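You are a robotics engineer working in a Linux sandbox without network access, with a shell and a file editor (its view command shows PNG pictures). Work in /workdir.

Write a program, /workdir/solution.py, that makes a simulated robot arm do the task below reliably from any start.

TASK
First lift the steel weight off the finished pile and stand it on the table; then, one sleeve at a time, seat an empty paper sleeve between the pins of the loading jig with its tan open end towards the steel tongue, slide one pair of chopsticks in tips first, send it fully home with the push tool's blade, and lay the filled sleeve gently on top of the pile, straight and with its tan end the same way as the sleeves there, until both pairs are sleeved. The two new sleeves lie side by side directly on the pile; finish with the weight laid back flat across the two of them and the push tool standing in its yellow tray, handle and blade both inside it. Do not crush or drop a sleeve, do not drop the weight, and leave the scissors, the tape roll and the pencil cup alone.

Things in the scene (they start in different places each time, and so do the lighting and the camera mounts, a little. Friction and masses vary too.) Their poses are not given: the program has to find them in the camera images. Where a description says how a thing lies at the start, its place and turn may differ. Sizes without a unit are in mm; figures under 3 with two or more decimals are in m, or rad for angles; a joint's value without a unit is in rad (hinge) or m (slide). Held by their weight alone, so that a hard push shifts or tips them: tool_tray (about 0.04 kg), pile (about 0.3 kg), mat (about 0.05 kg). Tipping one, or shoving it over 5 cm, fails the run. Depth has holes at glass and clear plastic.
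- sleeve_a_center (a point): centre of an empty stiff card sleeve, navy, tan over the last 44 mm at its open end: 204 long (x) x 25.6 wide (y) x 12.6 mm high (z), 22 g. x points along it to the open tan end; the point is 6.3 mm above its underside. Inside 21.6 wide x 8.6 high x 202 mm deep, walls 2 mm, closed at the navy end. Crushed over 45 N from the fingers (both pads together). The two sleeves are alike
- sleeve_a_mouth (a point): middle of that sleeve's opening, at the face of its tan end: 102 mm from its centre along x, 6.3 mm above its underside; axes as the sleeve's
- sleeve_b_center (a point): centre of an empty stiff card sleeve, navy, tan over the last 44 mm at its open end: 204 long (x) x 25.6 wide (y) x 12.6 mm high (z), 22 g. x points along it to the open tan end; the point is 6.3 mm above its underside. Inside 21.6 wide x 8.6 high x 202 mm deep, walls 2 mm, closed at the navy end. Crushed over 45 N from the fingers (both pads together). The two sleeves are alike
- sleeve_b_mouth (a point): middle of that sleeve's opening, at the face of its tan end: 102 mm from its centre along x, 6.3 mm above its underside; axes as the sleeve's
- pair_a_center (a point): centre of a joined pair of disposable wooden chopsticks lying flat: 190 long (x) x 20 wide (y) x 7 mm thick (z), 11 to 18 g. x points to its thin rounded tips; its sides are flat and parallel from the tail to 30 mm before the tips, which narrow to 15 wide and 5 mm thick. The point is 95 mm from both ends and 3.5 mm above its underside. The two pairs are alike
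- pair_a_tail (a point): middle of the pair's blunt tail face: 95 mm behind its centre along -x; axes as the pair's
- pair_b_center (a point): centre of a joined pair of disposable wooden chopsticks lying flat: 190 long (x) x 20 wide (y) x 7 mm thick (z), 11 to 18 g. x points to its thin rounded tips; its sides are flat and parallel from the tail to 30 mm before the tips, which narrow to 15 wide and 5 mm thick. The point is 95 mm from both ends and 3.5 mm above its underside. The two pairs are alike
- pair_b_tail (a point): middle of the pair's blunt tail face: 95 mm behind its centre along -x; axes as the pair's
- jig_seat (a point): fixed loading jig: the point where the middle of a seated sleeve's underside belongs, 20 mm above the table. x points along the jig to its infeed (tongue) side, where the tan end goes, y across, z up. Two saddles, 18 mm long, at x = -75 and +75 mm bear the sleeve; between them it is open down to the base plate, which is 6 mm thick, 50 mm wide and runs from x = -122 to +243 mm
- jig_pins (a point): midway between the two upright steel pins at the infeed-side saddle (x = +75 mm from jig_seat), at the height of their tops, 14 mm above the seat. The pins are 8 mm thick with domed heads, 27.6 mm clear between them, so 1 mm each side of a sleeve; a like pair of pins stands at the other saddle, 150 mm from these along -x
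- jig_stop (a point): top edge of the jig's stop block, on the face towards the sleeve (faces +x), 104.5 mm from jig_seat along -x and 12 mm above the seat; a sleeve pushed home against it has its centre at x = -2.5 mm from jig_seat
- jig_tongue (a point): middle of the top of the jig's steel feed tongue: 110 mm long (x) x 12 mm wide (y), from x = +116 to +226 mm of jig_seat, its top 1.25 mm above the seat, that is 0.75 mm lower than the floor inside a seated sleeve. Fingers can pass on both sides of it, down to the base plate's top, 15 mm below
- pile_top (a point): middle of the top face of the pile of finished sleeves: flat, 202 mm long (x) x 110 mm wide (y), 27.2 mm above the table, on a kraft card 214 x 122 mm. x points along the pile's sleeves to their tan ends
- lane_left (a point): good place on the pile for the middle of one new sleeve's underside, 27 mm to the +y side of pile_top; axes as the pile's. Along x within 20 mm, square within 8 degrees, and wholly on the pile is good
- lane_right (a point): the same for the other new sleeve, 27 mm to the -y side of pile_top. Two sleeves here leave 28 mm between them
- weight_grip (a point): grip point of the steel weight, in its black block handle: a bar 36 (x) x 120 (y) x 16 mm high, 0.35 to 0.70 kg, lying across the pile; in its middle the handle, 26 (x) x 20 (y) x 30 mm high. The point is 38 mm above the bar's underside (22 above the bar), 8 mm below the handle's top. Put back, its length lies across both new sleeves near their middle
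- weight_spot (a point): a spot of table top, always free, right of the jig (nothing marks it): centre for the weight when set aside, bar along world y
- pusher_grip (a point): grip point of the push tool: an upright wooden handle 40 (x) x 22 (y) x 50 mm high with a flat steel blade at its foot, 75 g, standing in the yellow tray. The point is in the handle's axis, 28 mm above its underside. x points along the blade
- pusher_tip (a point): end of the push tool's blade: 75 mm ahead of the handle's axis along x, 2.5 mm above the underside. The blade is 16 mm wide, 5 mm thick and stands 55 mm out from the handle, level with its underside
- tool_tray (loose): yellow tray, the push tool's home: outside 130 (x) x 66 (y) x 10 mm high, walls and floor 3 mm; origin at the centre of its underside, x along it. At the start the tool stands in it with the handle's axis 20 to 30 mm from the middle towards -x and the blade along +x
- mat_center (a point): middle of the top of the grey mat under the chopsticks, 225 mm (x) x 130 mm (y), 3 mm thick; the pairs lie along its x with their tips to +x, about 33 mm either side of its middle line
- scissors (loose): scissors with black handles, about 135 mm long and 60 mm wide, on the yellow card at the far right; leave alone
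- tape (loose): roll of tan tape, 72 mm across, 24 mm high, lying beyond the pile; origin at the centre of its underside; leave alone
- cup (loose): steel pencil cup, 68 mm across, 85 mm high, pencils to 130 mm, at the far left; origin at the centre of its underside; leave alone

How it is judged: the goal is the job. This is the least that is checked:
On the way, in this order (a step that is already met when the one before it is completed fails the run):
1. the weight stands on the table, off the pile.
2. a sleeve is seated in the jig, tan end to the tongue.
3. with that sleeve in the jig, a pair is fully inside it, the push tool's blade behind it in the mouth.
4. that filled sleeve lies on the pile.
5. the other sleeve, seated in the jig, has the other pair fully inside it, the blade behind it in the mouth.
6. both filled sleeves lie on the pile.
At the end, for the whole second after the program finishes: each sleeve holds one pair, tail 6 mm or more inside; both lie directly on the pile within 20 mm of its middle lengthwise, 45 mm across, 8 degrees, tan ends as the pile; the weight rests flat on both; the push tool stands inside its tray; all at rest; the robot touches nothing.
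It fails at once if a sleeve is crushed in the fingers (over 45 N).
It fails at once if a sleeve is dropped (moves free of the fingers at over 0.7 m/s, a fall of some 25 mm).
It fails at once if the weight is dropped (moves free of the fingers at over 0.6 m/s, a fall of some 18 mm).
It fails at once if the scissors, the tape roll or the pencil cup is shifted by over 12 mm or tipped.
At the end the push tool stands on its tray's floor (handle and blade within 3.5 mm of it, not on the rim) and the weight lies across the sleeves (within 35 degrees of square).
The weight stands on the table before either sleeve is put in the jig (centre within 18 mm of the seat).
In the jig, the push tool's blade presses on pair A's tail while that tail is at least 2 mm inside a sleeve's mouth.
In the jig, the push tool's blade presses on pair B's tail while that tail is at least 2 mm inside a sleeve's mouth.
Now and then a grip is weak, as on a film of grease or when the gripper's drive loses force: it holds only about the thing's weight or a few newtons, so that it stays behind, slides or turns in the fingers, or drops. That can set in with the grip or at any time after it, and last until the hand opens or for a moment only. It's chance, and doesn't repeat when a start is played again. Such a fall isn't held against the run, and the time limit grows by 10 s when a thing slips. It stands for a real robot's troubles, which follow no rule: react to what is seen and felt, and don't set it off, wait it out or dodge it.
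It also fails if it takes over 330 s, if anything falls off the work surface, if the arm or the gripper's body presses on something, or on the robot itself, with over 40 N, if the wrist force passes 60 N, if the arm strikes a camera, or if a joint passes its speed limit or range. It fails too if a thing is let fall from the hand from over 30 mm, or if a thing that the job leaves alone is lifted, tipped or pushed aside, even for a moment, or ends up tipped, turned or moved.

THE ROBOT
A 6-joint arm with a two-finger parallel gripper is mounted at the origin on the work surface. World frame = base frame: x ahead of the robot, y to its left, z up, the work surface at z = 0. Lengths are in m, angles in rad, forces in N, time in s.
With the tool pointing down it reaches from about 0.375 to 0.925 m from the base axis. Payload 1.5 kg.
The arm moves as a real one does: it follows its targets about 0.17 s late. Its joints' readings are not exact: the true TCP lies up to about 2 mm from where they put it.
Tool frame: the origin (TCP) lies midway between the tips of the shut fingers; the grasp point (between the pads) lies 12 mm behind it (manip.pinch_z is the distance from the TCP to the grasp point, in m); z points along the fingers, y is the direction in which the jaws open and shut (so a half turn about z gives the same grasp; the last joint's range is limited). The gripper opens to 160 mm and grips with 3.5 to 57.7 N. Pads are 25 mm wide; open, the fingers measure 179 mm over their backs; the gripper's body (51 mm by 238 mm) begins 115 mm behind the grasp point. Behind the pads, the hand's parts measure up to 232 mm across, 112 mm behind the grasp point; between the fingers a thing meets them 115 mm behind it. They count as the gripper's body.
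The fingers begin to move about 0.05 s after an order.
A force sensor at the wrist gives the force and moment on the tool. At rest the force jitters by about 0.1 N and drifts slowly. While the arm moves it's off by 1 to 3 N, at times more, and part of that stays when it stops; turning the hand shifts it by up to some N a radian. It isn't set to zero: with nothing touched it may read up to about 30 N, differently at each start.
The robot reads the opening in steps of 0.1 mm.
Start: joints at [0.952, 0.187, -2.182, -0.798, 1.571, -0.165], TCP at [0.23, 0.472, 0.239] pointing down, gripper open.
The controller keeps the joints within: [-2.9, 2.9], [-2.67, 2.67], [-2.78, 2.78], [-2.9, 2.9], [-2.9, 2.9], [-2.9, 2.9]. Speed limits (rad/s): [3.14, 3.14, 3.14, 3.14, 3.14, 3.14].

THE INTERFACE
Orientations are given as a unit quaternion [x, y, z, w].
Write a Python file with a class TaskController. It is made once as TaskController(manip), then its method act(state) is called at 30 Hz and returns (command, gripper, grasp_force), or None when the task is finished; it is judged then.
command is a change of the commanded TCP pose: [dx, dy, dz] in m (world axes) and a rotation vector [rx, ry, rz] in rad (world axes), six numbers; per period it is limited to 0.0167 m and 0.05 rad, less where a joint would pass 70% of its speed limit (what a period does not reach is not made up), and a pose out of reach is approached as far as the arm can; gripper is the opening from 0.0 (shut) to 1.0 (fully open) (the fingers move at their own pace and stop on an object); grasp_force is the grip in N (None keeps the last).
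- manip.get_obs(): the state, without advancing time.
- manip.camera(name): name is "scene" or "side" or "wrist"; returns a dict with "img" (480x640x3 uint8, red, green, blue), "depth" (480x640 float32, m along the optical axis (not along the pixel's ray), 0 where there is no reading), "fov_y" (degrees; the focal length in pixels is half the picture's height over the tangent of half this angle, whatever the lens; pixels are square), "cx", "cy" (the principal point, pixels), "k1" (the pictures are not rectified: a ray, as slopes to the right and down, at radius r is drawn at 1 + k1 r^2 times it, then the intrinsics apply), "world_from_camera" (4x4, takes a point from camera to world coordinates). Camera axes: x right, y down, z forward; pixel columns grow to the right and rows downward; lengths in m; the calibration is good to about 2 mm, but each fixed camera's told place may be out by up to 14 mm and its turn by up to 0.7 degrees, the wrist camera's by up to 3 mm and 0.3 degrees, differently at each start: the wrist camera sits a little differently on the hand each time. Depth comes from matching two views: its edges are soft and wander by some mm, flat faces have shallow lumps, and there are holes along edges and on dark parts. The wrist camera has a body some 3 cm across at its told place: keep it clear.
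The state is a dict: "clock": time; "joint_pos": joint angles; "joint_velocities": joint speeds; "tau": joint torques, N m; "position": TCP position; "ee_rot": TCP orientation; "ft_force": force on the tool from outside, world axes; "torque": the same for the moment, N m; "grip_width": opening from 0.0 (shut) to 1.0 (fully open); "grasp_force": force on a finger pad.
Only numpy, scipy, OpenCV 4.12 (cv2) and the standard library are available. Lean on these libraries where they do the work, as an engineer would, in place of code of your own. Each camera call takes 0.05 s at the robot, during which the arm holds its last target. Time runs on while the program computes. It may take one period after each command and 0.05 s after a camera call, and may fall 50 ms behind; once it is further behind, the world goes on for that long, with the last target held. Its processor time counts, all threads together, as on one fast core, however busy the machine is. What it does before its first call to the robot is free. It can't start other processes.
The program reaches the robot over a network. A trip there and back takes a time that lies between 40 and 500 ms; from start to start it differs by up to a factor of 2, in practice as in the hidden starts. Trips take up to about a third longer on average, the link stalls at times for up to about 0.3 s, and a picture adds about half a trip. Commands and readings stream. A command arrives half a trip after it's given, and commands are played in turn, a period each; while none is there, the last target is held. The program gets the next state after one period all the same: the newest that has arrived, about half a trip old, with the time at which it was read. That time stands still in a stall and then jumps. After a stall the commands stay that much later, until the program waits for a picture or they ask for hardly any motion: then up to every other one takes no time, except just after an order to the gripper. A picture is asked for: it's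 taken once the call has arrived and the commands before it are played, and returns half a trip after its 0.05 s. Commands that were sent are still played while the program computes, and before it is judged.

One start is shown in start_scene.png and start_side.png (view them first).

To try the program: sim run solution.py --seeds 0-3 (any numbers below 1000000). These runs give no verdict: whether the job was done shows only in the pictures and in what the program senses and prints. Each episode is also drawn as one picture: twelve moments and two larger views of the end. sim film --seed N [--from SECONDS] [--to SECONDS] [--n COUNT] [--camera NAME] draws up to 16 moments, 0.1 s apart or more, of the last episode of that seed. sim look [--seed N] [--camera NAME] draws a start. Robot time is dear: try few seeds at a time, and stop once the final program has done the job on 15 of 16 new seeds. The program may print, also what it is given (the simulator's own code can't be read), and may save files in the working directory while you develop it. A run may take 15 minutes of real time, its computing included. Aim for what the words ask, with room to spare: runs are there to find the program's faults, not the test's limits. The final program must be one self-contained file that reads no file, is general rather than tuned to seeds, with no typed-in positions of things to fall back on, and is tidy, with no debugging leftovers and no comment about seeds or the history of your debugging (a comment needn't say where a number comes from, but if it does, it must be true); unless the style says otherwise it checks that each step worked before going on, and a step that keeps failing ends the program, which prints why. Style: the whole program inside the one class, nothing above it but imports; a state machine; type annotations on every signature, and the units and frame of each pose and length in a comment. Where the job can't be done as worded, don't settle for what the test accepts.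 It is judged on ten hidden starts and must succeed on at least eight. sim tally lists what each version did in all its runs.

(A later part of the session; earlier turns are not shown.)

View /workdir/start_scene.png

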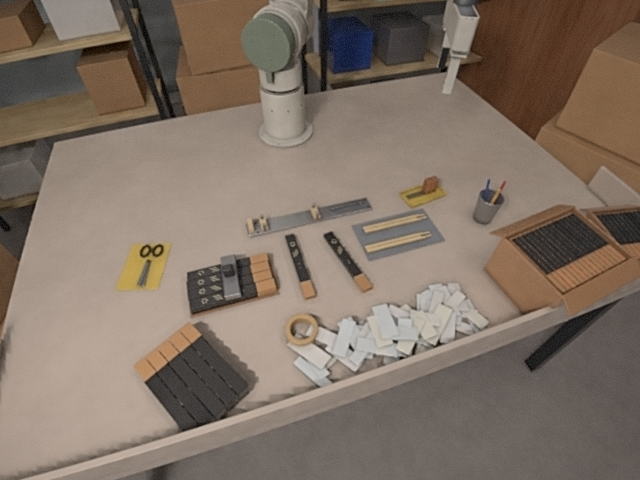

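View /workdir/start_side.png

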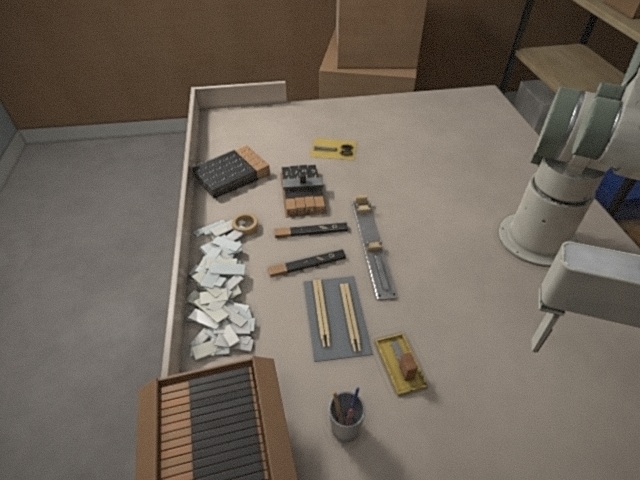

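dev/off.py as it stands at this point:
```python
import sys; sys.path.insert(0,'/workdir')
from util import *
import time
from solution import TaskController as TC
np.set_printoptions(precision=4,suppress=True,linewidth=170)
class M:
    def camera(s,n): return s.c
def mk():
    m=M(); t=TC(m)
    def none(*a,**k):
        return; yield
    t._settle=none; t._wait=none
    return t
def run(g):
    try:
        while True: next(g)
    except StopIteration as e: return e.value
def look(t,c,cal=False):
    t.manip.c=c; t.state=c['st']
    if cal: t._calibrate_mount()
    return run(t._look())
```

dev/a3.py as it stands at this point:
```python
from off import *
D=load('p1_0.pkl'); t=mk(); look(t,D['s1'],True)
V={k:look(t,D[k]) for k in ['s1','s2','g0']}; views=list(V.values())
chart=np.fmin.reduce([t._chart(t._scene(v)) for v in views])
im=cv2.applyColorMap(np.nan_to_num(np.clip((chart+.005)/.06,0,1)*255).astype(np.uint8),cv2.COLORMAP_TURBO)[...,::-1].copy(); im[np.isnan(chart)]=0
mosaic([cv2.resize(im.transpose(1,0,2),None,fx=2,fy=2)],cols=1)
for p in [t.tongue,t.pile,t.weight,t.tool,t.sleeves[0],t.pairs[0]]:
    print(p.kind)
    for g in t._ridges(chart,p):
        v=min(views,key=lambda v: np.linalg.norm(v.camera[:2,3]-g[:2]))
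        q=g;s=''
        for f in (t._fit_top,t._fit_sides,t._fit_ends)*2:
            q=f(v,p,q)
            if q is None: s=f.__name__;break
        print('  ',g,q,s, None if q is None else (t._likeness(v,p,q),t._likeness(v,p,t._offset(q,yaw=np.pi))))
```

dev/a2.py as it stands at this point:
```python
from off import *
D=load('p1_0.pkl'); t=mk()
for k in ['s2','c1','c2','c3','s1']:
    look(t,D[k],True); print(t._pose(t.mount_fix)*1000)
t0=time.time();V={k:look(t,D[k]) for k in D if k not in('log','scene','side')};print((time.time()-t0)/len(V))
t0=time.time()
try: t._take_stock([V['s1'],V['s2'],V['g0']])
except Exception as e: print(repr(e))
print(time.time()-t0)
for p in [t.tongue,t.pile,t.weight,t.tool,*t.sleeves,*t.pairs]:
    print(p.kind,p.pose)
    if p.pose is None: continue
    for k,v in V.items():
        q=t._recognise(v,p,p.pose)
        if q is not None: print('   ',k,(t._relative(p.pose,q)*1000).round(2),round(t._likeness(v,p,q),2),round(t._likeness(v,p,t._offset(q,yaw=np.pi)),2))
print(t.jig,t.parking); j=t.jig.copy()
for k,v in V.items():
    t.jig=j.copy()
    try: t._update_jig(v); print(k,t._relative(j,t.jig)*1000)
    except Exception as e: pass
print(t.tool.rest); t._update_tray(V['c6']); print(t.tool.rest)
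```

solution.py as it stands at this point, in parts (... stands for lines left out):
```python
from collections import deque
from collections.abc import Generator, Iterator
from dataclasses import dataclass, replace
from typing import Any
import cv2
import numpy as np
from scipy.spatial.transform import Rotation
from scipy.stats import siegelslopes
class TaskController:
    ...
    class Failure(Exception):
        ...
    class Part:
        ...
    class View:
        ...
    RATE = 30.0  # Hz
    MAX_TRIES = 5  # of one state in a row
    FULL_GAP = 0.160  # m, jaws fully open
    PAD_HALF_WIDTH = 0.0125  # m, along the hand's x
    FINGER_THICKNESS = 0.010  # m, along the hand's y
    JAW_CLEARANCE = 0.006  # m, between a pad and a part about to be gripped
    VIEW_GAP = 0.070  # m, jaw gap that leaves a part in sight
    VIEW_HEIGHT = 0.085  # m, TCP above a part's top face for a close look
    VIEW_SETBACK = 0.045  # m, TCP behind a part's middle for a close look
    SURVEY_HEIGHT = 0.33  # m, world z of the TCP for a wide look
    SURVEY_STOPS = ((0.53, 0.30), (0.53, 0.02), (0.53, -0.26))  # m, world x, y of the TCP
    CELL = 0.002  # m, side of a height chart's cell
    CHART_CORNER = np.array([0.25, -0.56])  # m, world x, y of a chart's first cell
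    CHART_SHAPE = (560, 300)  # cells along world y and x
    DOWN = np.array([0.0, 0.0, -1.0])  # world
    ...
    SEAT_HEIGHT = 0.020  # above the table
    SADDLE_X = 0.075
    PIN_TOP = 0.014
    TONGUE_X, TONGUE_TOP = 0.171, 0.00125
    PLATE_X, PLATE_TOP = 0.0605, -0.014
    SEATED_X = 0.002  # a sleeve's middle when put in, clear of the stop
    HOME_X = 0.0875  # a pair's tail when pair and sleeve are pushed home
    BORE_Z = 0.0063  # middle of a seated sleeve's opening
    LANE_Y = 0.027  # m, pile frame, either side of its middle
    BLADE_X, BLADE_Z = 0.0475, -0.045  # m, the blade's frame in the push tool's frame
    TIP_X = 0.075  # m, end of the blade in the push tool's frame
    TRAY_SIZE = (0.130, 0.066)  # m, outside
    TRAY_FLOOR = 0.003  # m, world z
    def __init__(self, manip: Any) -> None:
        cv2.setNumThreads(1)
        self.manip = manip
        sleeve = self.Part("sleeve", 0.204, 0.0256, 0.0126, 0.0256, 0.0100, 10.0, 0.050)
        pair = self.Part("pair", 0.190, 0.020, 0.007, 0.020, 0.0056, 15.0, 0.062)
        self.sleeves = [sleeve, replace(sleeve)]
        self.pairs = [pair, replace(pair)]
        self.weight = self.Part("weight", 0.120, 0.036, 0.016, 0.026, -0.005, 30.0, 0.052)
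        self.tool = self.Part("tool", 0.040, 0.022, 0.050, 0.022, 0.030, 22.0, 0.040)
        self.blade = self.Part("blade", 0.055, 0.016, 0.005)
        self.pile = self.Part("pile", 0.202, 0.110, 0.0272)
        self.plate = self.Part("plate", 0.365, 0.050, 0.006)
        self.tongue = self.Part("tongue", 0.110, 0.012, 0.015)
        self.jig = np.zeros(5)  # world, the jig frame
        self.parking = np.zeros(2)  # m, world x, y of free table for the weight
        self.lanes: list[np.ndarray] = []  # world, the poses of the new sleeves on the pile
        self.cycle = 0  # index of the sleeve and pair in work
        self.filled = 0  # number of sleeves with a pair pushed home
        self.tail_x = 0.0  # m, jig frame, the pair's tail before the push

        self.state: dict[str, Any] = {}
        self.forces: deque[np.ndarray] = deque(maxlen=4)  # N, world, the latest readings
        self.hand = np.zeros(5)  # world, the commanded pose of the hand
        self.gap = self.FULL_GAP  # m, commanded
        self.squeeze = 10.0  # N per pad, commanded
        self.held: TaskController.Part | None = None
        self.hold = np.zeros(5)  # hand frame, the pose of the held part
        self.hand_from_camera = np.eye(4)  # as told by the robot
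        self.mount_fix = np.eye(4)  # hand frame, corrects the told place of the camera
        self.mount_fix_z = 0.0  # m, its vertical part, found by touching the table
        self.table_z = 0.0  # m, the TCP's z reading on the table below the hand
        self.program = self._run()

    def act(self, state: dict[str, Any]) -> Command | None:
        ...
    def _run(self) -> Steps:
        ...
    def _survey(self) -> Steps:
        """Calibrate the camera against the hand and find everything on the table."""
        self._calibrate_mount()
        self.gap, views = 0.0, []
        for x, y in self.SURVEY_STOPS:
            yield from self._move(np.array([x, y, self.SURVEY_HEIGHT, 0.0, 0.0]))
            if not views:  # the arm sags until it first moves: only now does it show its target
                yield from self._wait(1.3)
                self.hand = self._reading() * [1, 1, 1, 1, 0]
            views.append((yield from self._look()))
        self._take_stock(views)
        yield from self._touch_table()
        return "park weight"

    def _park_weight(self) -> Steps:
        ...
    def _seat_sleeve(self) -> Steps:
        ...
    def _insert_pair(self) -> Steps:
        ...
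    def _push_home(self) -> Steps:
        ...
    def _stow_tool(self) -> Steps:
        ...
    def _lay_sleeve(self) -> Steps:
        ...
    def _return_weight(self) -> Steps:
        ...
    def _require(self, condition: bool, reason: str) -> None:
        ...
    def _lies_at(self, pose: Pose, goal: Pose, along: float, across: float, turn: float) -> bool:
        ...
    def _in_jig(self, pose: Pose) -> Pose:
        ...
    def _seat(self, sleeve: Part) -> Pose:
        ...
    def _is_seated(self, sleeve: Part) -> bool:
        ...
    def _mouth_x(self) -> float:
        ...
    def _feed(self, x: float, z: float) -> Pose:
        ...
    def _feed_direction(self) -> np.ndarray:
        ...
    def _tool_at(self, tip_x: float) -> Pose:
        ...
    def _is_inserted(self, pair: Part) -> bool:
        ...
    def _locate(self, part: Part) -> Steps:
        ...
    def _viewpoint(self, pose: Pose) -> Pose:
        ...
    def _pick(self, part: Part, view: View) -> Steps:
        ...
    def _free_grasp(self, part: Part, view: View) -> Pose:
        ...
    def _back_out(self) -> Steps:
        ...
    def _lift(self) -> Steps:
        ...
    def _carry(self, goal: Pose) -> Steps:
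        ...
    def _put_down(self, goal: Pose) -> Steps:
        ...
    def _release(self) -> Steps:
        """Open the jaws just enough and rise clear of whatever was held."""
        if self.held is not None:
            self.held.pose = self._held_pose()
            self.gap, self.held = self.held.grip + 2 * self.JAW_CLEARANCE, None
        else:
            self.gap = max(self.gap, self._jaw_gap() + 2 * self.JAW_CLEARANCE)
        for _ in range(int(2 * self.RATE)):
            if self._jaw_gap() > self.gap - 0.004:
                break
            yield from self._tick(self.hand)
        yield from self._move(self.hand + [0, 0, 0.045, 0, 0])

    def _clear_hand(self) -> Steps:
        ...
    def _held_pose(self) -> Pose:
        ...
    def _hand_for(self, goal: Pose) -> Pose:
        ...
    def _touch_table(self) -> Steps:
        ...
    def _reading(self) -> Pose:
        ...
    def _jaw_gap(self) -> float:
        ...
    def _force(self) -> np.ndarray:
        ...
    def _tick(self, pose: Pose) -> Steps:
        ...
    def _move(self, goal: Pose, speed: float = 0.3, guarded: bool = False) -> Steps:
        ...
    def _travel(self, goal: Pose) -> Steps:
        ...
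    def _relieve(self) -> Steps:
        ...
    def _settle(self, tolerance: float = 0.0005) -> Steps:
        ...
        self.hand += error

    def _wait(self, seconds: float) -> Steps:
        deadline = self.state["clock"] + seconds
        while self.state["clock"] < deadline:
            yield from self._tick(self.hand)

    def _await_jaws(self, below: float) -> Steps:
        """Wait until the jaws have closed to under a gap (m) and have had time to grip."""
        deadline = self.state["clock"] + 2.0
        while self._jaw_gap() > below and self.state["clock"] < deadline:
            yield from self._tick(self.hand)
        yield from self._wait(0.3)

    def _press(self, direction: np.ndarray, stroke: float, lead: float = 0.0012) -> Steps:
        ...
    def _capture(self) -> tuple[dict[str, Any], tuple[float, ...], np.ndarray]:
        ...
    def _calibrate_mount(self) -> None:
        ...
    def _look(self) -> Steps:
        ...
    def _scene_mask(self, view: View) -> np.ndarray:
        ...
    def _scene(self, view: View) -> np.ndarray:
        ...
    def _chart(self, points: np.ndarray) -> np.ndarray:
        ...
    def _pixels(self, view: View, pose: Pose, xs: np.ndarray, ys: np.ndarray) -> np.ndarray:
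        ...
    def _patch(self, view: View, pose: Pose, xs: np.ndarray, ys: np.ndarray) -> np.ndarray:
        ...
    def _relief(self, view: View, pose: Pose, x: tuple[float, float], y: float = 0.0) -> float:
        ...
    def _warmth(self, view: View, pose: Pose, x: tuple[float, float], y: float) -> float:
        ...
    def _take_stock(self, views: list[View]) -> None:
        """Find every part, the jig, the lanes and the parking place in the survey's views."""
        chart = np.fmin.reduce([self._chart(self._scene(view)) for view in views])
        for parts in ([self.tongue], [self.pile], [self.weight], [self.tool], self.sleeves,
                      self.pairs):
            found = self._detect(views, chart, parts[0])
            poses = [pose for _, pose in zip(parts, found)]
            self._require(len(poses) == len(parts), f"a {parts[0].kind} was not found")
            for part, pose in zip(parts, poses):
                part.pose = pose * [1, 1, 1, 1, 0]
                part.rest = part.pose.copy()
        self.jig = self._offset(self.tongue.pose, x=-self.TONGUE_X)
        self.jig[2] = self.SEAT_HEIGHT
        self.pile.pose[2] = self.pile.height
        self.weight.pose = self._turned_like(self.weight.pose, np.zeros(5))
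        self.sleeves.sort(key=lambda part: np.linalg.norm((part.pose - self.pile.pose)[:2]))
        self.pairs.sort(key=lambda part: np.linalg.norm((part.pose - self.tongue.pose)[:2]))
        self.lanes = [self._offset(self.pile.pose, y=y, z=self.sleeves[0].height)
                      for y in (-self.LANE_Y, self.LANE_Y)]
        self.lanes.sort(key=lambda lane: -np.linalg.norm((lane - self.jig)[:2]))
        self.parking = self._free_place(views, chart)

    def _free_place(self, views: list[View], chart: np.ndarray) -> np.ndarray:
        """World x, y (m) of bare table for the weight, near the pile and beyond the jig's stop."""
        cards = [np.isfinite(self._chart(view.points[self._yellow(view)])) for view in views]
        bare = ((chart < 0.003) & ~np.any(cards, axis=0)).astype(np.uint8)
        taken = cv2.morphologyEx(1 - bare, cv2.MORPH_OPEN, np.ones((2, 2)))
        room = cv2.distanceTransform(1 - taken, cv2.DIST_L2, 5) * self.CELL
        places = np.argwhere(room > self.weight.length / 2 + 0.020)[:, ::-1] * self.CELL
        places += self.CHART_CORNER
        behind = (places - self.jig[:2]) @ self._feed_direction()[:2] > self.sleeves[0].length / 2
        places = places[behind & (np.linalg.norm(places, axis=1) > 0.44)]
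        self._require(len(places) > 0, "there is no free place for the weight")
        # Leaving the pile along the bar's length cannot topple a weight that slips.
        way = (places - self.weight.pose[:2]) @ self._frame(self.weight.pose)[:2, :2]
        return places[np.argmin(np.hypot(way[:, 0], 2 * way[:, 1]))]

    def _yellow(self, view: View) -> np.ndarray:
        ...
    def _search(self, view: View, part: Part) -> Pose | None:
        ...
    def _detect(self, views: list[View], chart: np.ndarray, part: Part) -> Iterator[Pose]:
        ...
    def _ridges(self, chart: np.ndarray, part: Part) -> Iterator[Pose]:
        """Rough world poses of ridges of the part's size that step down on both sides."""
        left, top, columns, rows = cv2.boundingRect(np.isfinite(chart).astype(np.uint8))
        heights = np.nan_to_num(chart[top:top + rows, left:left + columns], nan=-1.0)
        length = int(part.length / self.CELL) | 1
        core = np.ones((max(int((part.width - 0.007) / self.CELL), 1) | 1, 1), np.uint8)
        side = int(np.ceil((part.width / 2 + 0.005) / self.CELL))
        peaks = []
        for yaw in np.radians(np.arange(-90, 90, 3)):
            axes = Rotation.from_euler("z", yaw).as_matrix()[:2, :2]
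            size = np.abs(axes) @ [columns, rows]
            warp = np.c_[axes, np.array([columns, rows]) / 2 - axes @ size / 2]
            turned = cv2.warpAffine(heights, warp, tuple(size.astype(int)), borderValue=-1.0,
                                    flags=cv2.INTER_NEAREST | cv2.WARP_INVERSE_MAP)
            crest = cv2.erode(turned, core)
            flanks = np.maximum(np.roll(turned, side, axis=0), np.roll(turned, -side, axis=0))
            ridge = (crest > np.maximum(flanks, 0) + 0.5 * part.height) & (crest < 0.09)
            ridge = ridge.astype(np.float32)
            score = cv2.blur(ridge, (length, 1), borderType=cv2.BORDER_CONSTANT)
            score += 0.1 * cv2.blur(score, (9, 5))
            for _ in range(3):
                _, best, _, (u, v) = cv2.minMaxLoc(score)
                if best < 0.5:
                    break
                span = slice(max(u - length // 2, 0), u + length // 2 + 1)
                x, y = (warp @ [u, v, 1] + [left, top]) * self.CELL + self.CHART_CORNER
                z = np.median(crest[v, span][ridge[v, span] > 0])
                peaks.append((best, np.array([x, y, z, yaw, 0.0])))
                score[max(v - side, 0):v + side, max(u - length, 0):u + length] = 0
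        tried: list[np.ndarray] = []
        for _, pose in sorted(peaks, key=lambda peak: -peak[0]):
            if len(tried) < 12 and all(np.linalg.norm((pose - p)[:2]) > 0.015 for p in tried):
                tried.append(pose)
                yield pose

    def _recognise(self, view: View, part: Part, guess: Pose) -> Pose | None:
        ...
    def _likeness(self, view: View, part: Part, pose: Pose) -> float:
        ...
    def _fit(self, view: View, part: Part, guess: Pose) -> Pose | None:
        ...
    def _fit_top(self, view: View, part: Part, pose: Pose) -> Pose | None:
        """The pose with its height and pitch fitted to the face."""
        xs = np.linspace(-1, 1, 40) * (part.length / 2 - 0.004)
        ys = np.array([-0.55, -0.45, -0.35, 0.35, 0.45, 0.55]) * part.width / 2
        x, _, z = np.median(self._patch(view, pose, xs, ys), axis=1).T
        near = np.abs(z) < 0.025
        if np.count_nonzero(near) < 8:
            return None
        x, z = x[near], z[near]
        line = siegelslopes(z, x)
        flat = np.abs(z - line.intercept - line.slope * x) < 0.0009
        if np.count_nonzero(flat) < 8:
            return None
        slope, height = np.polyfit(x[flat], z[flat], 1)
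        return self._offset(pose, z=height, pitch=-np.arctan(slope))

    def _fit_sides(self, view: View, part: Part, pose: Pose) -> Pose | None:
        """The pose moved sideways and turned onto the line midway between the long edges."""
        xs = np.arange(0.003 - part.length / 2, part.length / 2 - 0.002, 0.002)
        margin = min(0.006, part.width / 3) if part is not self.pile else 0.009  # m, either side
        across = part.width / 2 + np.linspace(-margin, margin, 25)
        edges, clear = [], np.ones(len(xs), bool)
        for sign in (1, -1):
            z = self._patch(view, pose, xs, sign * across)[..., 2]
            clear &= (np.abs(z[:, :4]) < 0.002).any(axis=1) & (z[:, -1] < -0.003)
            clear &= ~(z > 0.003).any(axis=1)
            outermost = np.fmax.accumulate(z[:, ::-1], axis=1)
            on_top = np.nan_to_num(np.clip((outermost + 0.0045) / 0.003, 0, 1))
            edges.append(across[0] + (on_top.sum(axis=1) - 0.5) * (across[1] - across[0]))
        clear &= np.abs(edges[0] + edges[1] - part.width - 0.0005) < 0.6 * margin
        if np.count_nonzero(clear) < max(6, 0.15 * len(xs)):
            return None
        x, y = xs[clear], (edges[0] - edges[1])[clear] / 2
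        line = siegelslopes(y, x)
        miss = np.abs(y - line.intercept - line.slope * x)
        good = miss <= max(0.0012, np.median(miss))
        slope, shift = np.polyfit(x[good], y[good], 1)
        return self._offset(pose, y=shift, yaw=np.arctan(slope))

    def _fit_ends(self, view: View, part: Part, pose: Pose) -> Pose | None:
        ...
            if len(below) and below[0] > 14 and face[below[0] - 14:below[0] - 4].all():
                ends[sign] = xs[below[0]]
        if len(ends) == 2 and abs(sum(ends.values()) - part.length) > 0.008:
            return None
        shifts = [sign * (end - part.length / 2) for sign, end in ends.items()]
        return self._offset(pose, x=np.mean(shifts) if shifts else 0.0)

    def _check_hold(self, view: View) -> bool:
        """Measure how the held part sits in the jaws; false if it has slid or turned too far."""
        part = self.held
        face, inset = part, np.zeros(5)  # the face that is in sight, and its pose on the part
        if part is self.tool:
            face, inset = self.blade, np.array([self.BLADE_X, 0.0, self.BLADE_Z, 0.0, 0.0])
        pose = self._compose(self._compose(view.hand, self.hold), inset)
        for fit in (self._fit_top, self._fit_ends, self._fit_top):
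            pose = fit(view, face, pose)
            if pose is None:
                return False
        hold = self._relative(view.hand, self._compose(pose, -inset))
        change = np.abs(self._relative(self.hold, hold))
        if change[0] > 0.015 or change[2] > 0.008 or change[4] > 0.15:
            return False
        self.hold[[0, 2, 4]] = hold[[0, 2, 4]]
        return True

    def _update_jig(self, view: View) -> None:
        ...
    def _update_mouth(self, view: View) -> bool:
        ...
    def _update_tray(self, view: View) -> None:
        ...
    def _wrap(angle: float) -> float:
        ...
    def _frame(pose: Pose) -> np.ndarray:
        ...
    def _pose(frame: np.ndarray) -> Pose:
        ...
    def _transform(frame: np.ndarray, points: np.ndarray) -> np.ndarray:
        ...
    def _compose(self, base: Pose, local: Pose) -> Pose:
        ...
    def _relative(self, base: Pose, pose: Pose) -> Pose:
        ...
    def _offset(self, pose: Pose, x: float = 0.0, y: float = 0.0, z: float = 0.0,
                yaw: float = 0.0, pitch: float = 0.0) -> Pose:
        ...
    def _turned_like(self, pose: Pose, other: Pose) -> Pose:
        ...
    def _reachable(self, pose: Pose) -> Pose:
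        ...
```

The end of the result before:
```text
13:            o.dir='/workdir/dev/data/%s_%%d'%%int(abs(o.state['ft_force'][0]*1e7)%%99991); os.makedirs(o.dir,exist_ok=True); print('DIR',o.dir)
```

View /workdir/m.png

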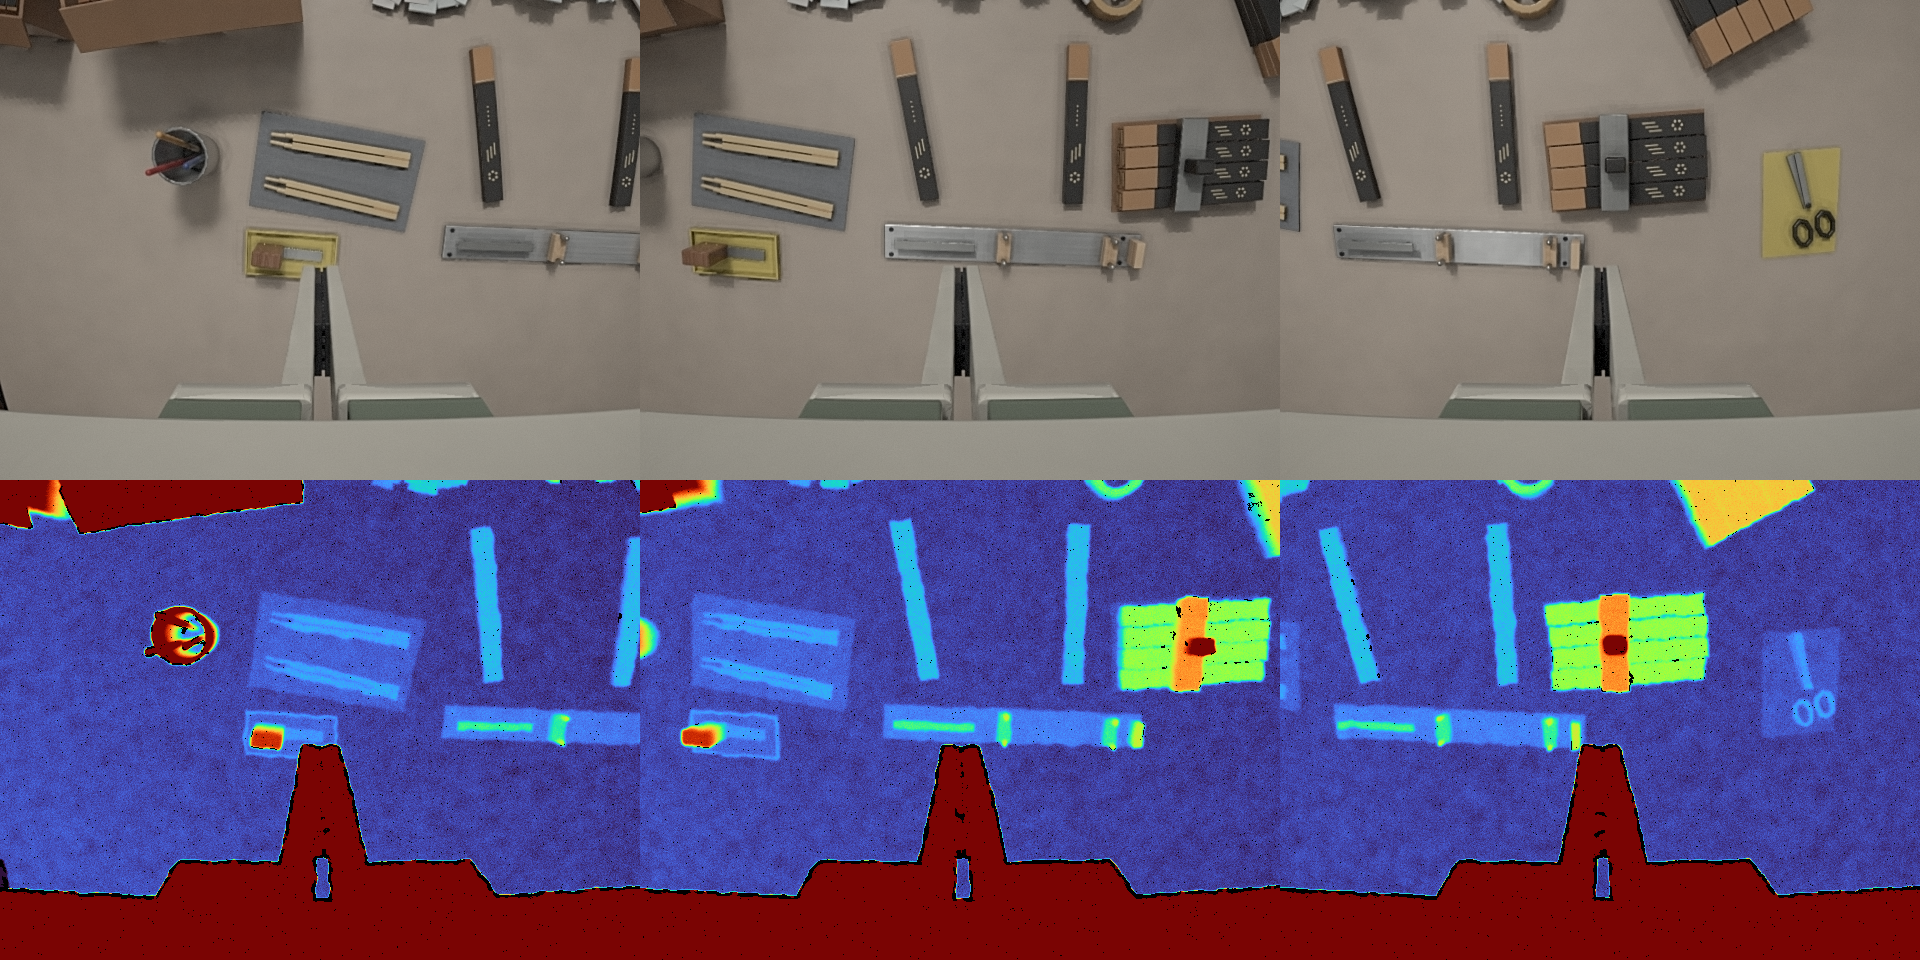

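```bash
cd /workdir; python3 - <<'E'
s=open('solution.py').read()
a=s.index("    def _fit_sides("); b=s.index("    def _check_hold(")
s=s[:a]+'''    def _edges(self, grid: np.ndarray, seen: np.ndarray, z: np.ndarray) -> np.ndarray:
        """Where each row of a patch steps down from a face, m outwards; NaN if it does not.

        The rows run outwards over grid; seen and z are the outward place and the height of the
        points seen through it. Half way down, a hidden wall lies at the grid's place and a
        visible one at the point's, whichever is further in.
        """
        floor = np.fmin.reduce(z, axis=1, keepdims=True)
        rows, first = np.arange(len(z)), np.argmax(~(z > floor / 2), axis=1)
        before, after = z[rows, first - 1], np.fmax(z[rows, first], floor[:, 0])
        back = (floor[:, 0] / 2 - after) / np.maximum(before - after, 1e-6) * (grid[1] - grid[0])
        edges = np.fmin(grid[first] - back, seen[rows, first - 1] + (grid[1] - grid[0]) / 2)
        clean = (first > 0) & (floor[:, 0] < -0.0035) & (np.abs(np.fmax.reduce(z, axis=1)) < 0.0022)
        return np.where(clean, edges, np.nan)

    def _fit_sides(self, view: View, part: Part, pose: Pose) -> Pose | None:
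        """The pose moved sideways and turned onto the line midway between the long edges."""
        xs = np.arange(0.003 - part.length / 2, part.length / 2 - 0.002, 0.002)
        half = part.width / 2
        grid = np.arange(half - min(0.7 * half, 0.012), half + 0.006 + 0.2 * part.height, 0.0005)
        edges = []
        for sign in (1, -1):
            patch = self._patch(view, pose, xs, sign * grid)
            edges.append(self._edges(grid, sign * patch[..., 1], patch[..., 2]))
        clear = np.abs(edges[0] + edges[1] - part.width) < 0.003 + 0.04 * part.width
        if np.count_nonzero(clear) < max(6, 0.15 * len(xs)):
            return None
        x, y = xs[clear], (edges[0] - edges[1])[clear] / 2
        line = siegelslopes(y, x)
        miss = np.abs(y - line.intercept - line.slope * x)
        good = miss <= max(0.0012, np.median(miss))
        slope, shift = np.polyfit(x[good], y[good], 1)
        return self._offset(pose, y=shift, yaw=np.arctan(slope))

    def _fit_ends(self, view: View, part: Part, pose: Pose) -> Pose | None:
        """The pose moved lengthwise to fit the ends that are in sight; None for a wrong length."""
        half = part.length / 2
        grid = np.arange(max(half - 0.055, 0.0), half + 0.055, 0.0005)
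        ys = np.array([-0.55, -0.45, 0.45, 0.55]) * part.width / 2
        flank = part.width / 2 + 0.005
        ends = {}
        for sign in (1, -1):
            patch = self._patch(view, pose, sign * grid, np.r_[ys, -flank, flank]).swapaxes(0, 1)
            below = np.flatnonzero(np.fmax.reduce(patch[:4, :, 2], axis=0) < -0.003)
            if len(below) == 0 or below[0] < 14:
                continue
            last = slice(below[0] - 14, below[0] + 16)
            if (np.abs(patch[4:, last, 2]) < 0.0015).all(axis=0).any():
                continue  # this is the end of something wider that adjoins the part
            edges = self._edges(grid[last], sign * patch[:4, last, 0], patch[:4, last, 2])
            if np.isfinite(edges).any():
                ends[sign] = np.nanmedian(edges)
        if len(ends) == 2 and abs(sum(ends.values()) - part.length) > 0.009:
            return None
        shifts = [sign * (end - half) for sign, end in ends.items()]
        return self._offset(pose, x=np.mean(shifts) if shifts else 0.0)

'''+s[b:]
s=s.replace('''        self._calibrate_mount()
        self.gap, views''','''        self.gap = self.FULL_GAP
        yield from self._open_jaws()
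        self._calibrate_mount()
        self.gap, views''')
s=s.replace('''        for _ in range(int(2 * self.RATE)):
            if self._jaw_gap() > self.gap - 0.004:
                break
            yield from self._tick(self.hand)
''','''        yield from self._open_jaws()
''')
s=s.replace('''    def _await_jaws(''','''    def _open_jaws(self) -> Steps:
        """Wait until the jaws have opened to about the commanded gap."""
        deadline = self.state["clock"] + 2.0
        while self._jaw_gap() < self.gap - 0.004 and self.state["clock"] < deadline:
            yield from self._tick(self.hand)

    def _await_jaws(''')
open('solution.py','w').write(s)
E
cat > dev/a3.py <<'E'
from off import *
import sys
d=sys.argv[1]; ids=eval(sys.argv[2]) if len(sys.argv)>2 else (0,1,2,3)
t=mk(); C=[load(d+'/%03d.pkl'%i) for i in ids]; look(t,C[0],True); print(t._pose(t.mount_fix)*1000)
views=[look(t,c) for c in C[1:]]
chart=np.fmin.reduce([t._chart(t._scene(v)) for v in views])
im=cv2.applyColorMap(np.nan_to_num(np.clip((chart+.005)/.06,0,1)*255).astype(np.uint8),cv2.COLORMAP_TURBO)[...,::-1].copy(); im[np.isnan(chart)]=0
mosaic([cv2.resize(im.transpose(1,0,2),None,fx=2,fy=2)],cols=1)
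for p in [t.tongue,t.pile,t.weight,t.tool,t.sleeves[0],t.pairs[0]]:
    print(p.kind)
    for g in t._ridges(chart,p):
      for v in sorted(views,key=lambda v: np.linalg.norm(v.camera[:2,3]-g[:2]))[:2]:
        q=g;s=''
        for f in (t._fit_top,t._fit_sides,t._fit_ends)*2:
            q=f(v,p,q)
            if q is None: s=f.__name__;break
        print('  ',g,q,s, None if q is None else np.array([t._likeness(v,p,q),t._likeness(v,p,t._offset(q,yaw=np.pi))]))
t._take_stock(views); print(t.parking,t.jig)
E
cd dev; python3 a3.py sv_316355; python3 a3.py sv_316355 '(0,6,7,8)'
```

```text
[ 1.561  -0.627   0.     -1.7459 -0.    ]
tongue
   [0.4677 0.0554 0.0186 1.5184 0.    ] [ 0.4681  0.0541  0.0204  1.5221 -0.0032]  [ 1.9361 -2.1538]
   [0.4677 0.0554 0.0186 1.5184 0.    ] [ 0.4687  0.0518  0.02    1.5422 -0.015 ]  [ 1.7894 -2.1333]
   [ 0.7855  0.1626  0.0141 -1.3614  0.    ] None _fit_top None
   [ 0.7855  0.1626  0.0141 -1.3614  0.    ] None _fit_top None
pile
weight
   [ 0.582  -0.282   0.0395  0.      0.    ] [ 0.5811 -0.2794  0.0433  0.0293  0.0002]  [2.0023 2.0023]
   [ 0.582  -0.282   0.0395  0.      0.    ] [ 0.5828 -0.2797  0.0435  0.0323  0.001 ]  [2.0123 2.0123]
   [ 0.558  -0.2803  0.0413  0.1571  0.    ] [ 0.5811 -0.2793  0.0433  0.0288  0.0002]  [2.0022 2.0022]
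   [ 0.558  -0.2803  0.0413  0.1571  0.    ] [ 0.5828 -0.2797  0.0435  0.0311  0.0012]  [2.0135 2.0135]
tool
   [ 0.7693 -0.5015  0.0368 -1.2566  0.    ] None _fit_sides None
   [ 0.7693 -0.5015  0.0368 -1.2566  0.    ] None _fit_top None
   [ 0.46    0.372   0.0522 -1.5708  0.    ] [ 0.4601  0.3742  0.0532 -1.6568 -0.0035]  [2.4797 0.    ]
   [ 0.46    0.372   0.0522 -1.5708  0.    ] [ 0.4599  0.376   0.053  -1.6361 -0.0237]  [2.69 0.  ]
sleeve
   [ 0.63   -0.134   0.0118  0.      0.    ] [ 0.6283 -0.1331  0.0126  0.0248  0.0002]  [ 2.6238 -0.0209]
   [ 0.63   -0.134   0.0118  0.      0.    ] [ 0.6289 -0.1346  0.0126  0.0196 -0.0001]  [ 2.9322 -0.0133]
   [0.6329 0.0778 0.0118 0.1571 0.    ] [ 0.6334  0.0767  0.0126  0.1717 -0.0011]  [2.7442 0.0184]
   [0.6329 0.0778 0.0118 0.1571 0.    ] [ 0.6334  0.0757  0.0126  0.1685 -0.0015]  [2.8983 0.0047]
   [0.564  0.061  0.0115 0.2618 0.    ] [ 0.563   0.0645  0.0123  0.1696 -0.004 ]  [-0.3827 -0.5564]
   [0.564  0.061  0.0115 0.2618 0.    ] [ 0.5633  0.0637  0.0123  0.1724 -0.0084]  [-0.3675 -0.7775]
pair
   [0.6349 0.0782 0.012  0.1571 0.    ] None _fit_sides None
   [0.6349 0.0782 0.012  0.1571 0.    ] None _fit_sides None
   [ 0.632  -0.134   0.0121  0.      0.    ] None _fit_sides None
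   [ 0.632  -0.134   0.0121  0.      0.    ] None _fit_sides None
   [0.5986 0.2535 0.0079 1.4137 0.    ] [ 0.6031  0.2746  0.0099  1.4137 -0.0026]  [3.8759 0.0409]
   [0.5986 0.2535 0.0079 1.4137 0.    ] [0.6024 0.2744 0.0096 1.4115 0.0018]  [3.2074 0.0809]
   [0.5311 0.2636 0.008  1.3614 0.    ] [0.5366 0.2848 0.0096 1.3392 0.0048]  [3.9563 0.2807]
   [0.5311 0.2636 0.008  1.3614 0.    ] [0.5368 0.287  0.0096 1.3411 0.0045]  [3.0326 0.262 ]
   [0.6198 0.0734 0.012  0.1047 0.    ] None _fit_sides None
   [0.6198 0.0734 0.012  0.1047 0.    ] None _fit_sides None
   [0.5577 0.0613 0.012  0.2618 0.    ] None _fit_sides None
   [0.5577 0.0613 0.012  0.2618 0.    ] None _fit_sides None
   [ 0.6273 -0.2852  0.0266 -1.4661  0.    ] None _fit_ends None
   [ 0.6273 -0.2852  0.0266 -1.4661  0.    ] None _fit_ends None
[ 1.561  -0.627   0.     -1.7459 -0.    ]
tongue
   [0.4697 0.0553 0.0197 1.5184 0.    ] [ 0.4679  0.0539  0.0206  1.522  -0.0014]  [ 1.9935 -2.3051]
   [0.4697 0.0553 0.0197 1.5184 0.    ] [ 0.469   0.0527  0.0199  1.5405 -0.0145]  [ 1.8052 -2.238 ]
   [ 0.7855  0.1626  0.0138 -1.3614  0.    ] None _fit_top None
   [ 0.7855  0.1626  0.0138 -1.3614  0.    ] None _fit_top None
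pile
weight
   [ 0.584  -0.28    0.0428  0.      0.    ] [ 0.5809 -0.2792  0.0434  0.0261  0.0008]  [2.0135 2.0135]
   [ 0.584  -0.28    0.0428  0.      0.    ] [ 0.5829 -0.2798  0.0434  0.0365 -0.0001]  [2.0477 2.0477]
   [ 0.5681 -0.2798  0.042   0.1571  0.    ] [ 0.5809 -0.2792  0.0434  0.026   0.0008]  [2.0123 2.0123]
   [ 0.5681 -0.2798  0.042   0.1571  0.    ] [ 0.5829 -0.2798  0.0434  0.0367 -0.0001]  [2.047 2.047]
tool
   [ 0.7701 -0.4995  0.0377 -1.309   0.    ] None _fit_sides None
   [ 0.7701 -0.4995  0.0377 -1.309   0.    ] None _fit_top None
   [0.4596 0.3727 0.0519 1.4137 0.    ] [0.4601 0.3743 0.0531 1.449  0.0048]  [-0.      2.5845]
   [0.4596 0.3727 0.0519 1.4137 0.    ] [0.4601 0.3769 0.0529 1.4381 0.0104]  [0.     2.7861]
   [ 0.582  -0.276   0.073  -1.5708  0.    ] None _fit_ends None
   [ 0.582  -0.276   0.073  -1.5708  0.    ] None _fit_ends None
sleeve
   [0.6331 0.0768 0.012  0.1571 0.    ] [ 0.6333  0.0767  0.0127  0.1732 -0.001 ]  [ 2.7268 -0.0142]
   [0.6331 0.0768 0.012  0.1571 0.    ] [ 0.6341  0.0758  0.0126  0.1659 -0.0019]  [2.9049 0.0555]
   [ 0.63   -0.134   0.0118  0.      0.    ] [ 0.6282 -0.1331  0.0127  0.0225 -0.0003]  [ 2.6132 -0.0344]
   [ 0.63   -0.134   0.0118  0.      0.    ] [ 0.6291 -0.1345  0.0125  0.0225  0.0002]  [ 2.9271 -0.0094]
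   [0.5887 0.0692 0.0117 0.2618 0.    ] [ 0.6333  0.0767  0.0127  0.1733 -0.001 ]  [ 2.7248 -0.0142]
   [0.5887 0.0692 0.0117 0.2618 0.    ] [ 0.6341  0.0758  0.0126  0.1659 -0.0021]  [2.9066 0.0546]
pair
   [0.6351 0.0771 0.0121 0.1571 0.    ] None _fit_sides None
   [0.6351 0.0771 0.0121 0.1571 0.    ] None _fit_sides None
   [ 0.63  -0.134  0.012  0.     0.   ] None _fit_sides None
   [ 0.63  -0.134  0.012  0.     0.   ] None _fit_sides None
   [0.5987 0.2535 0.008  1.4137 0.    ] [ 0.603   0.2741  0.0098  1.4176 -0.0026]  [3.9564 0.2702]
   [0.5987 0.2535 0.008  1.4137 0.    ] None _fit_ends None
   [0.5322 0.2651 0.0079 1.309  0.    ] [0.5371 0.285  0.0096 1.336  0.0035]  [3.4037 0.3097]
   [0.5322 0.2651 0.0079 1.309  0.    ] [0.5369 0.287  0.0096 1.3395 0.0018]  [3.2411 0.2162]
   [ 0.6463 -0.1322  0.0119 -0.0524  0.    ] None _fit_sides None
   [ 0.6463 -0.1322  0.0119 -0.0524  0.    ] None _fit_sides None
   [ 0.6256 -0.2874  0.0268 -1.4661  0.    ] None _fit_ends None
   [ 0.6256 -0.2874  0.0268 -1.4661  0.    ] None _fit_ends None
Traceback (most recent call last):
  File "/workdir/dev/a3.py", line 18, in <module>
    t._take_stock(views); print(t.parking,t.jig)
    ~~~~~~~~~~~~~^^^^^^^
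  File "/workdir/solution.py", line 729, in _take_stock
    self._require(len(poses) == len(parts), f"a {parts[0].kind} was not found")
    ~~~~~~~~~~~~~^^^^^^^^^^^^^^^^^^^^^^^^^^^^^^^^^^^^^^^^^^^^^^^^^^^^^^^^^^^^^^
  File "/workdir/solution.py", line 321, in _require
    raise self.Failure(reason)
solution.TaskController.Failure: a pile was not found
Traceback (most recent call last):
  File "/workdir/dev/a3.py", line 18, in <module>
    t._take_stock(views); print(t.parking,t.jig)
    ~~~~~~~~~~~~~^^^^^^^
  File "/workdir/solution.py", line 729, in _take_stock
    self._require(len(poses) == len(parts), f"a {parts[0].kind} was not found")
    ~~~~~~~~~~~~~^^^^^^^^^^^^^^^^^^^^^^^^^^^^^^^^^^^^^^^^^^^^^^^^^^^^^^^^^^^^^^
  File "/workdir/solution.py", line 321, in _require
    raise self.Failure(reason)
solution.TaskController.Failure: a pile was not found
```

```bash
cd /workdir; python3 - <<'E'
s=open('solution.py').read()
def rep(a,b):
    global s
    assert s.count(a)==1,a
    s=s.replace(a,b)
rep('''        core = np.ones((max(int((part.width - 0.007) / self.CELL), 1) | 1, 1), np.uint8)
        side = int(np.ceil((part.width / 2 + 0.005) / self.CELL))
''','''        side = int(np.ceil((part.width / 2 + 0.005 + 0.1 * part.height) / self.CELL))
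        core = np.zeros((2 * side + 1, 1), np.uint8)
        core[side + np.rint(self.TRACKS * part.width / self.CELL).astype(int)] = 1
''')
rep("ys = np.array([-0.55, -0.45, -0.35, 0.35, 0.45, 0.55]) * part.width / 2\n        x, _, z = np.median(self._patch(view, pose, xs, ys), axis=1).T",
    "x, _, z = np.median(self._patch(view, pose, xs, self.TRACKS * part.width), axis=1).T")
rep("ys = np.array([-0.55, -0.45, 0.45, 0.55]) * part.width / 2","ys = self.TRACKS * part.width")
rep('''    DOWN = np''','''    TRACKS = np.array([-0.3, -0.16, 0.16, 0.3])  # y in widths: clear of a face's edges and grooves
    DOWN = np''')
rep('''        behind = (places - self.jig[:2]) @ self._feed_direction()[:2] > self.sleeves[0].length / 2
        places = places[behind & (np.linalg.norm(places, axis=1) > 0.44)]
''','''        x, y = ((places - self.jig[:2]) @ self._frame(self.jig)[:2, :2]).T  # m, jig frame
        places = places[(x < -0.12) & (np.abs(y) < 0.12) & (np.linalg.norm(places, axis=1) > 0.44)]
''')
rep('''        self.pile.pose[2] = self''','''        self._update_jig(min(views, key=lambda v: np.linalg.norm(v.camera[:2, 3] - self.jig[:2])))
        self.pile.pose[2] = self''')
open('solution.py','w').write(s)
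E
cd dev; python3 a3.py sv_316355 | grep -v None; python3 a3.py sv_316355 '(0,6,7,8)'| grep -A4 pile; python3 a2.py
```

```text
[ 1.561  -0.627   0.     -1.7459 -0.    ]
tongue
   [0.4678 0.0574 0.0157 1.5184 0.    ] [ 0.4681  0.0542  0.0204  1.5217 -0.0044]  [ 1.9127 -2.1756]
   [0.4678 0.0574 0.0157 1.5184 0.    ] [ 0.4686  0.0518  0.0199  1.5417 -0.0155]  [ 1.769  -2.1349]
pile
   [ 0.5824 -0.298   0.0262 -1.4661  0.    ] [ 0.5825 -0.2975  0.0271 -1.493   0.0002]  [-0.0318  2.9564]
   [ 0.5824 -0.298   0.0262 -1.4661  0.    ] [ 0.5833 -0.298   0.0272 -1.49   -0.0021]  [0.0477 2.7286]
weight
   [ 0.582  -0.28    0.0431  0.      0.    ] [ 0.5811 -0.2794  0.0433  0.0292 -0.0008]  [2.0068 2.0068]
   [ 0.582  -0.28    0.0431  0.      0.    ] [ 0.5829 -0.2797  0.0435  0.032   0.0015]  [2.0142 2.0142]
   [ 0.5669 -0.2809  0.043   0.2094  0.    ] [ 0.5811 -0.2794  0.0433  0.0292 -0.0009]  [2.006 2.006]
   [ 0.5669 -0.2809  0.043   0.2094  0.    ] [ 0.5829 -0.2798  0.0435  0.0318  0.0015]  [2.0148 2.0148]
   [ 0.5455 -0.2849  0.0431  0.3142  0.    ] [ 0.5811 -0.2794  0.0433  0.0293  0.0005]  [2.0057 2.0057]
   [ 0.5455 -0.2849  0.0431  0.3142  0.    ] [ 0.5829 -0.2794  0.0433  0.0383  0.0047]  [2.0289 2.0289]
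tool
   [ 0.4573  0.3766  0.0492 -1.5184  0.    ] [ 0.4601  0.3741  0.053  -1.6557  0.0056]  [2.5418 0.    ]
   [ 0.4573  0.3766  0.0492 -1.5184  0.    ] [ 0.4597  0.3753  0.0529 -1.6376 -0.0228]  [2.6383 0.    ]
   [ 0.5805 -0.2789  0.0721 -0.0524  0.    ] [ 0.5715 -0.2794  0.0731  0.0282 -0.0278]  [0. 0.]
sleeve
   [ 0.63  -0.134  0.012  0.     0.   ] [ 0.6283 -0.1331  0.0125  0.0244 -0.0001]  [ 2.6224 -0.0192]
   [ 0.63  -0.134  0.012  0.     0.   ] [ 0.6289 -0.1346  0.0125  0.0196 -0.0003]  [ 2.9322 -0.0114]
   [0.6329 0.0778 0.0119 0.1571 0.    ] [ 0.6333  0.0767  0.0126  0.1718 -0.0011]  [2.7421 0.0135]
   [0.6329 0.0778 0.0119 0.1571 0.    ] [ 0.6335  0.0757  0.0126  0.1685 -0.0016]  [2.8975 0.0057]
   [0.564  0.061  0.0115 0.2618 0.    ] [ 0.563   0.0645  0.0124  0.1696 -0.0034]  [-0.3842 -0.5564]
   [0.564  0.061  0.0115 0.2618 0.    ] [ 0.5633  0.0637  0.0122  0.1725 -0.0089]  [-0.3651 -0.7781]
pair
   [0.6034 0.2709 0.0089 1.4137 0.    ] [ 0.6031  0.2747  0.0097  1.4137 -0.002 ]  [3.7549 0.0872]
   [0.6034 0.2709 0.0089 1.4137 0.    ] [0.6023 0.2746 0.0095 1.4119 0.0029]  [3.0638 0.0708]
   [0.5348 0.2812 0.0089 1.3614 0.    ] [0.5366 0.285  0.0095 1.3397 0.0051]  [3.9151 0.319 ]
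   [0.5348 0.2812 0.0089 1.3614 0.    ] [0.5368 0.287  0.0095 1.3404 0.0048]  [2.9631 0.3058]
   [0.5334 0.2638 0.0087 1.4137 0.    ] [0.5366 0.285  0.0095 1.3392 0.0054]  [3.8791 0.3047]
   [0.5334 0.2638 0.0087 1.4137 0.    ] [0.5368 0.287  0.0095 1.3414 0.005 ]  [2.9271 0.3098]
[ 0.44 -0.33] [ 0.4623 -0.1168  0.02    1.5311 -0.    ]
pile
   [ 0.5824 -0.298   0.0263 -1.4661  0.    ] [ 0.5824 -0.2975  0.0271 -1.4935 -0.0013]  [0.0188 2.9447]
   [ 0.5824 -0.298   0.0263 -1.4661  0.    ] [ 0.5833 -0.2986  0.0272 -1.488  -0.0002]  [0.0528 2.7458]
weight
   [ 0.582 -0.28   0.043  0.     0.   ] [ 0.5808 -0.2792  0.0434  0.0261  0.0009]  [2.0098 2.0098]
[ 2.1952 -1.9084  0.     -1.4682 -0.    ]
[ 2.0873 -1.9521  0.     -2.3726 -0.    ]
[ 2.0857 -1.8935  0.     -1.2667 -0.    ]
[ 2.1028 -1.9311  0.     -2.3405 -0.    ]
[ 2.2059 -1.9851  0.     -1.5794 -0.    ]
0.008828401565551758
Failure('a tool was not found')
0.5563831329345703
tongue [ 0.4341  0.1491  0.0196  1.6637 -0.    ]
    s2 [  0.06  -0.06   0.15   1.15 -19.79] 1.5 -2.34
    c3 [  0.48  -0.07   1.42 -20.68   2.03] 1.73 nan
    c4 [  1.1   -0.23   1.31 -18.53   2.07] 1.78 -1.35
pile [ 0.6069 -0.2536  0.0271  1.5549 -0.    ]
    s2 [ 0.01  0.    0.   -0.01 -0.27] 2.08 0.07
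    c1 [-0.23  0.5   0.03 -5.88 -0.53] 2.28 -0.13
    c2 [-0.61 -0.62 -0.02 10.51 -0.03] 2.25 0.0
weight [ 0.6122 -0.2501  0.0432 -0.0143  0.    ]
    s2 [-0.   -0.    0.   -0.07  1.03] 1.97 1.97
    c1 [-0.18  0.05 -0.15  6.04  0.53] 1.99 1.99
tool None
sleeve None
sleeve None
pair None
pair None
[0. 0. 0. 0. 0.] [0. 0.]
None
Traceback (most recent call last):
  File "/workdir/dev/a2.py", line 21, in <module>
    print(t.tool.rest); t._update_tray(V['c6']); print(t.tool.rest)
                        ~~~~~~~~~~~~~~^^^^^^^^^
  File "/workdir/solution.py", line 980, in _update_tray
    points = points[np.linalg.norm(points - self.tool.rest[:2], axis=1) < 0.14]
                                            ~~~~~~~~~~~~~~^^^^
TypeError: 'NoneType' object is not subscriptable
```

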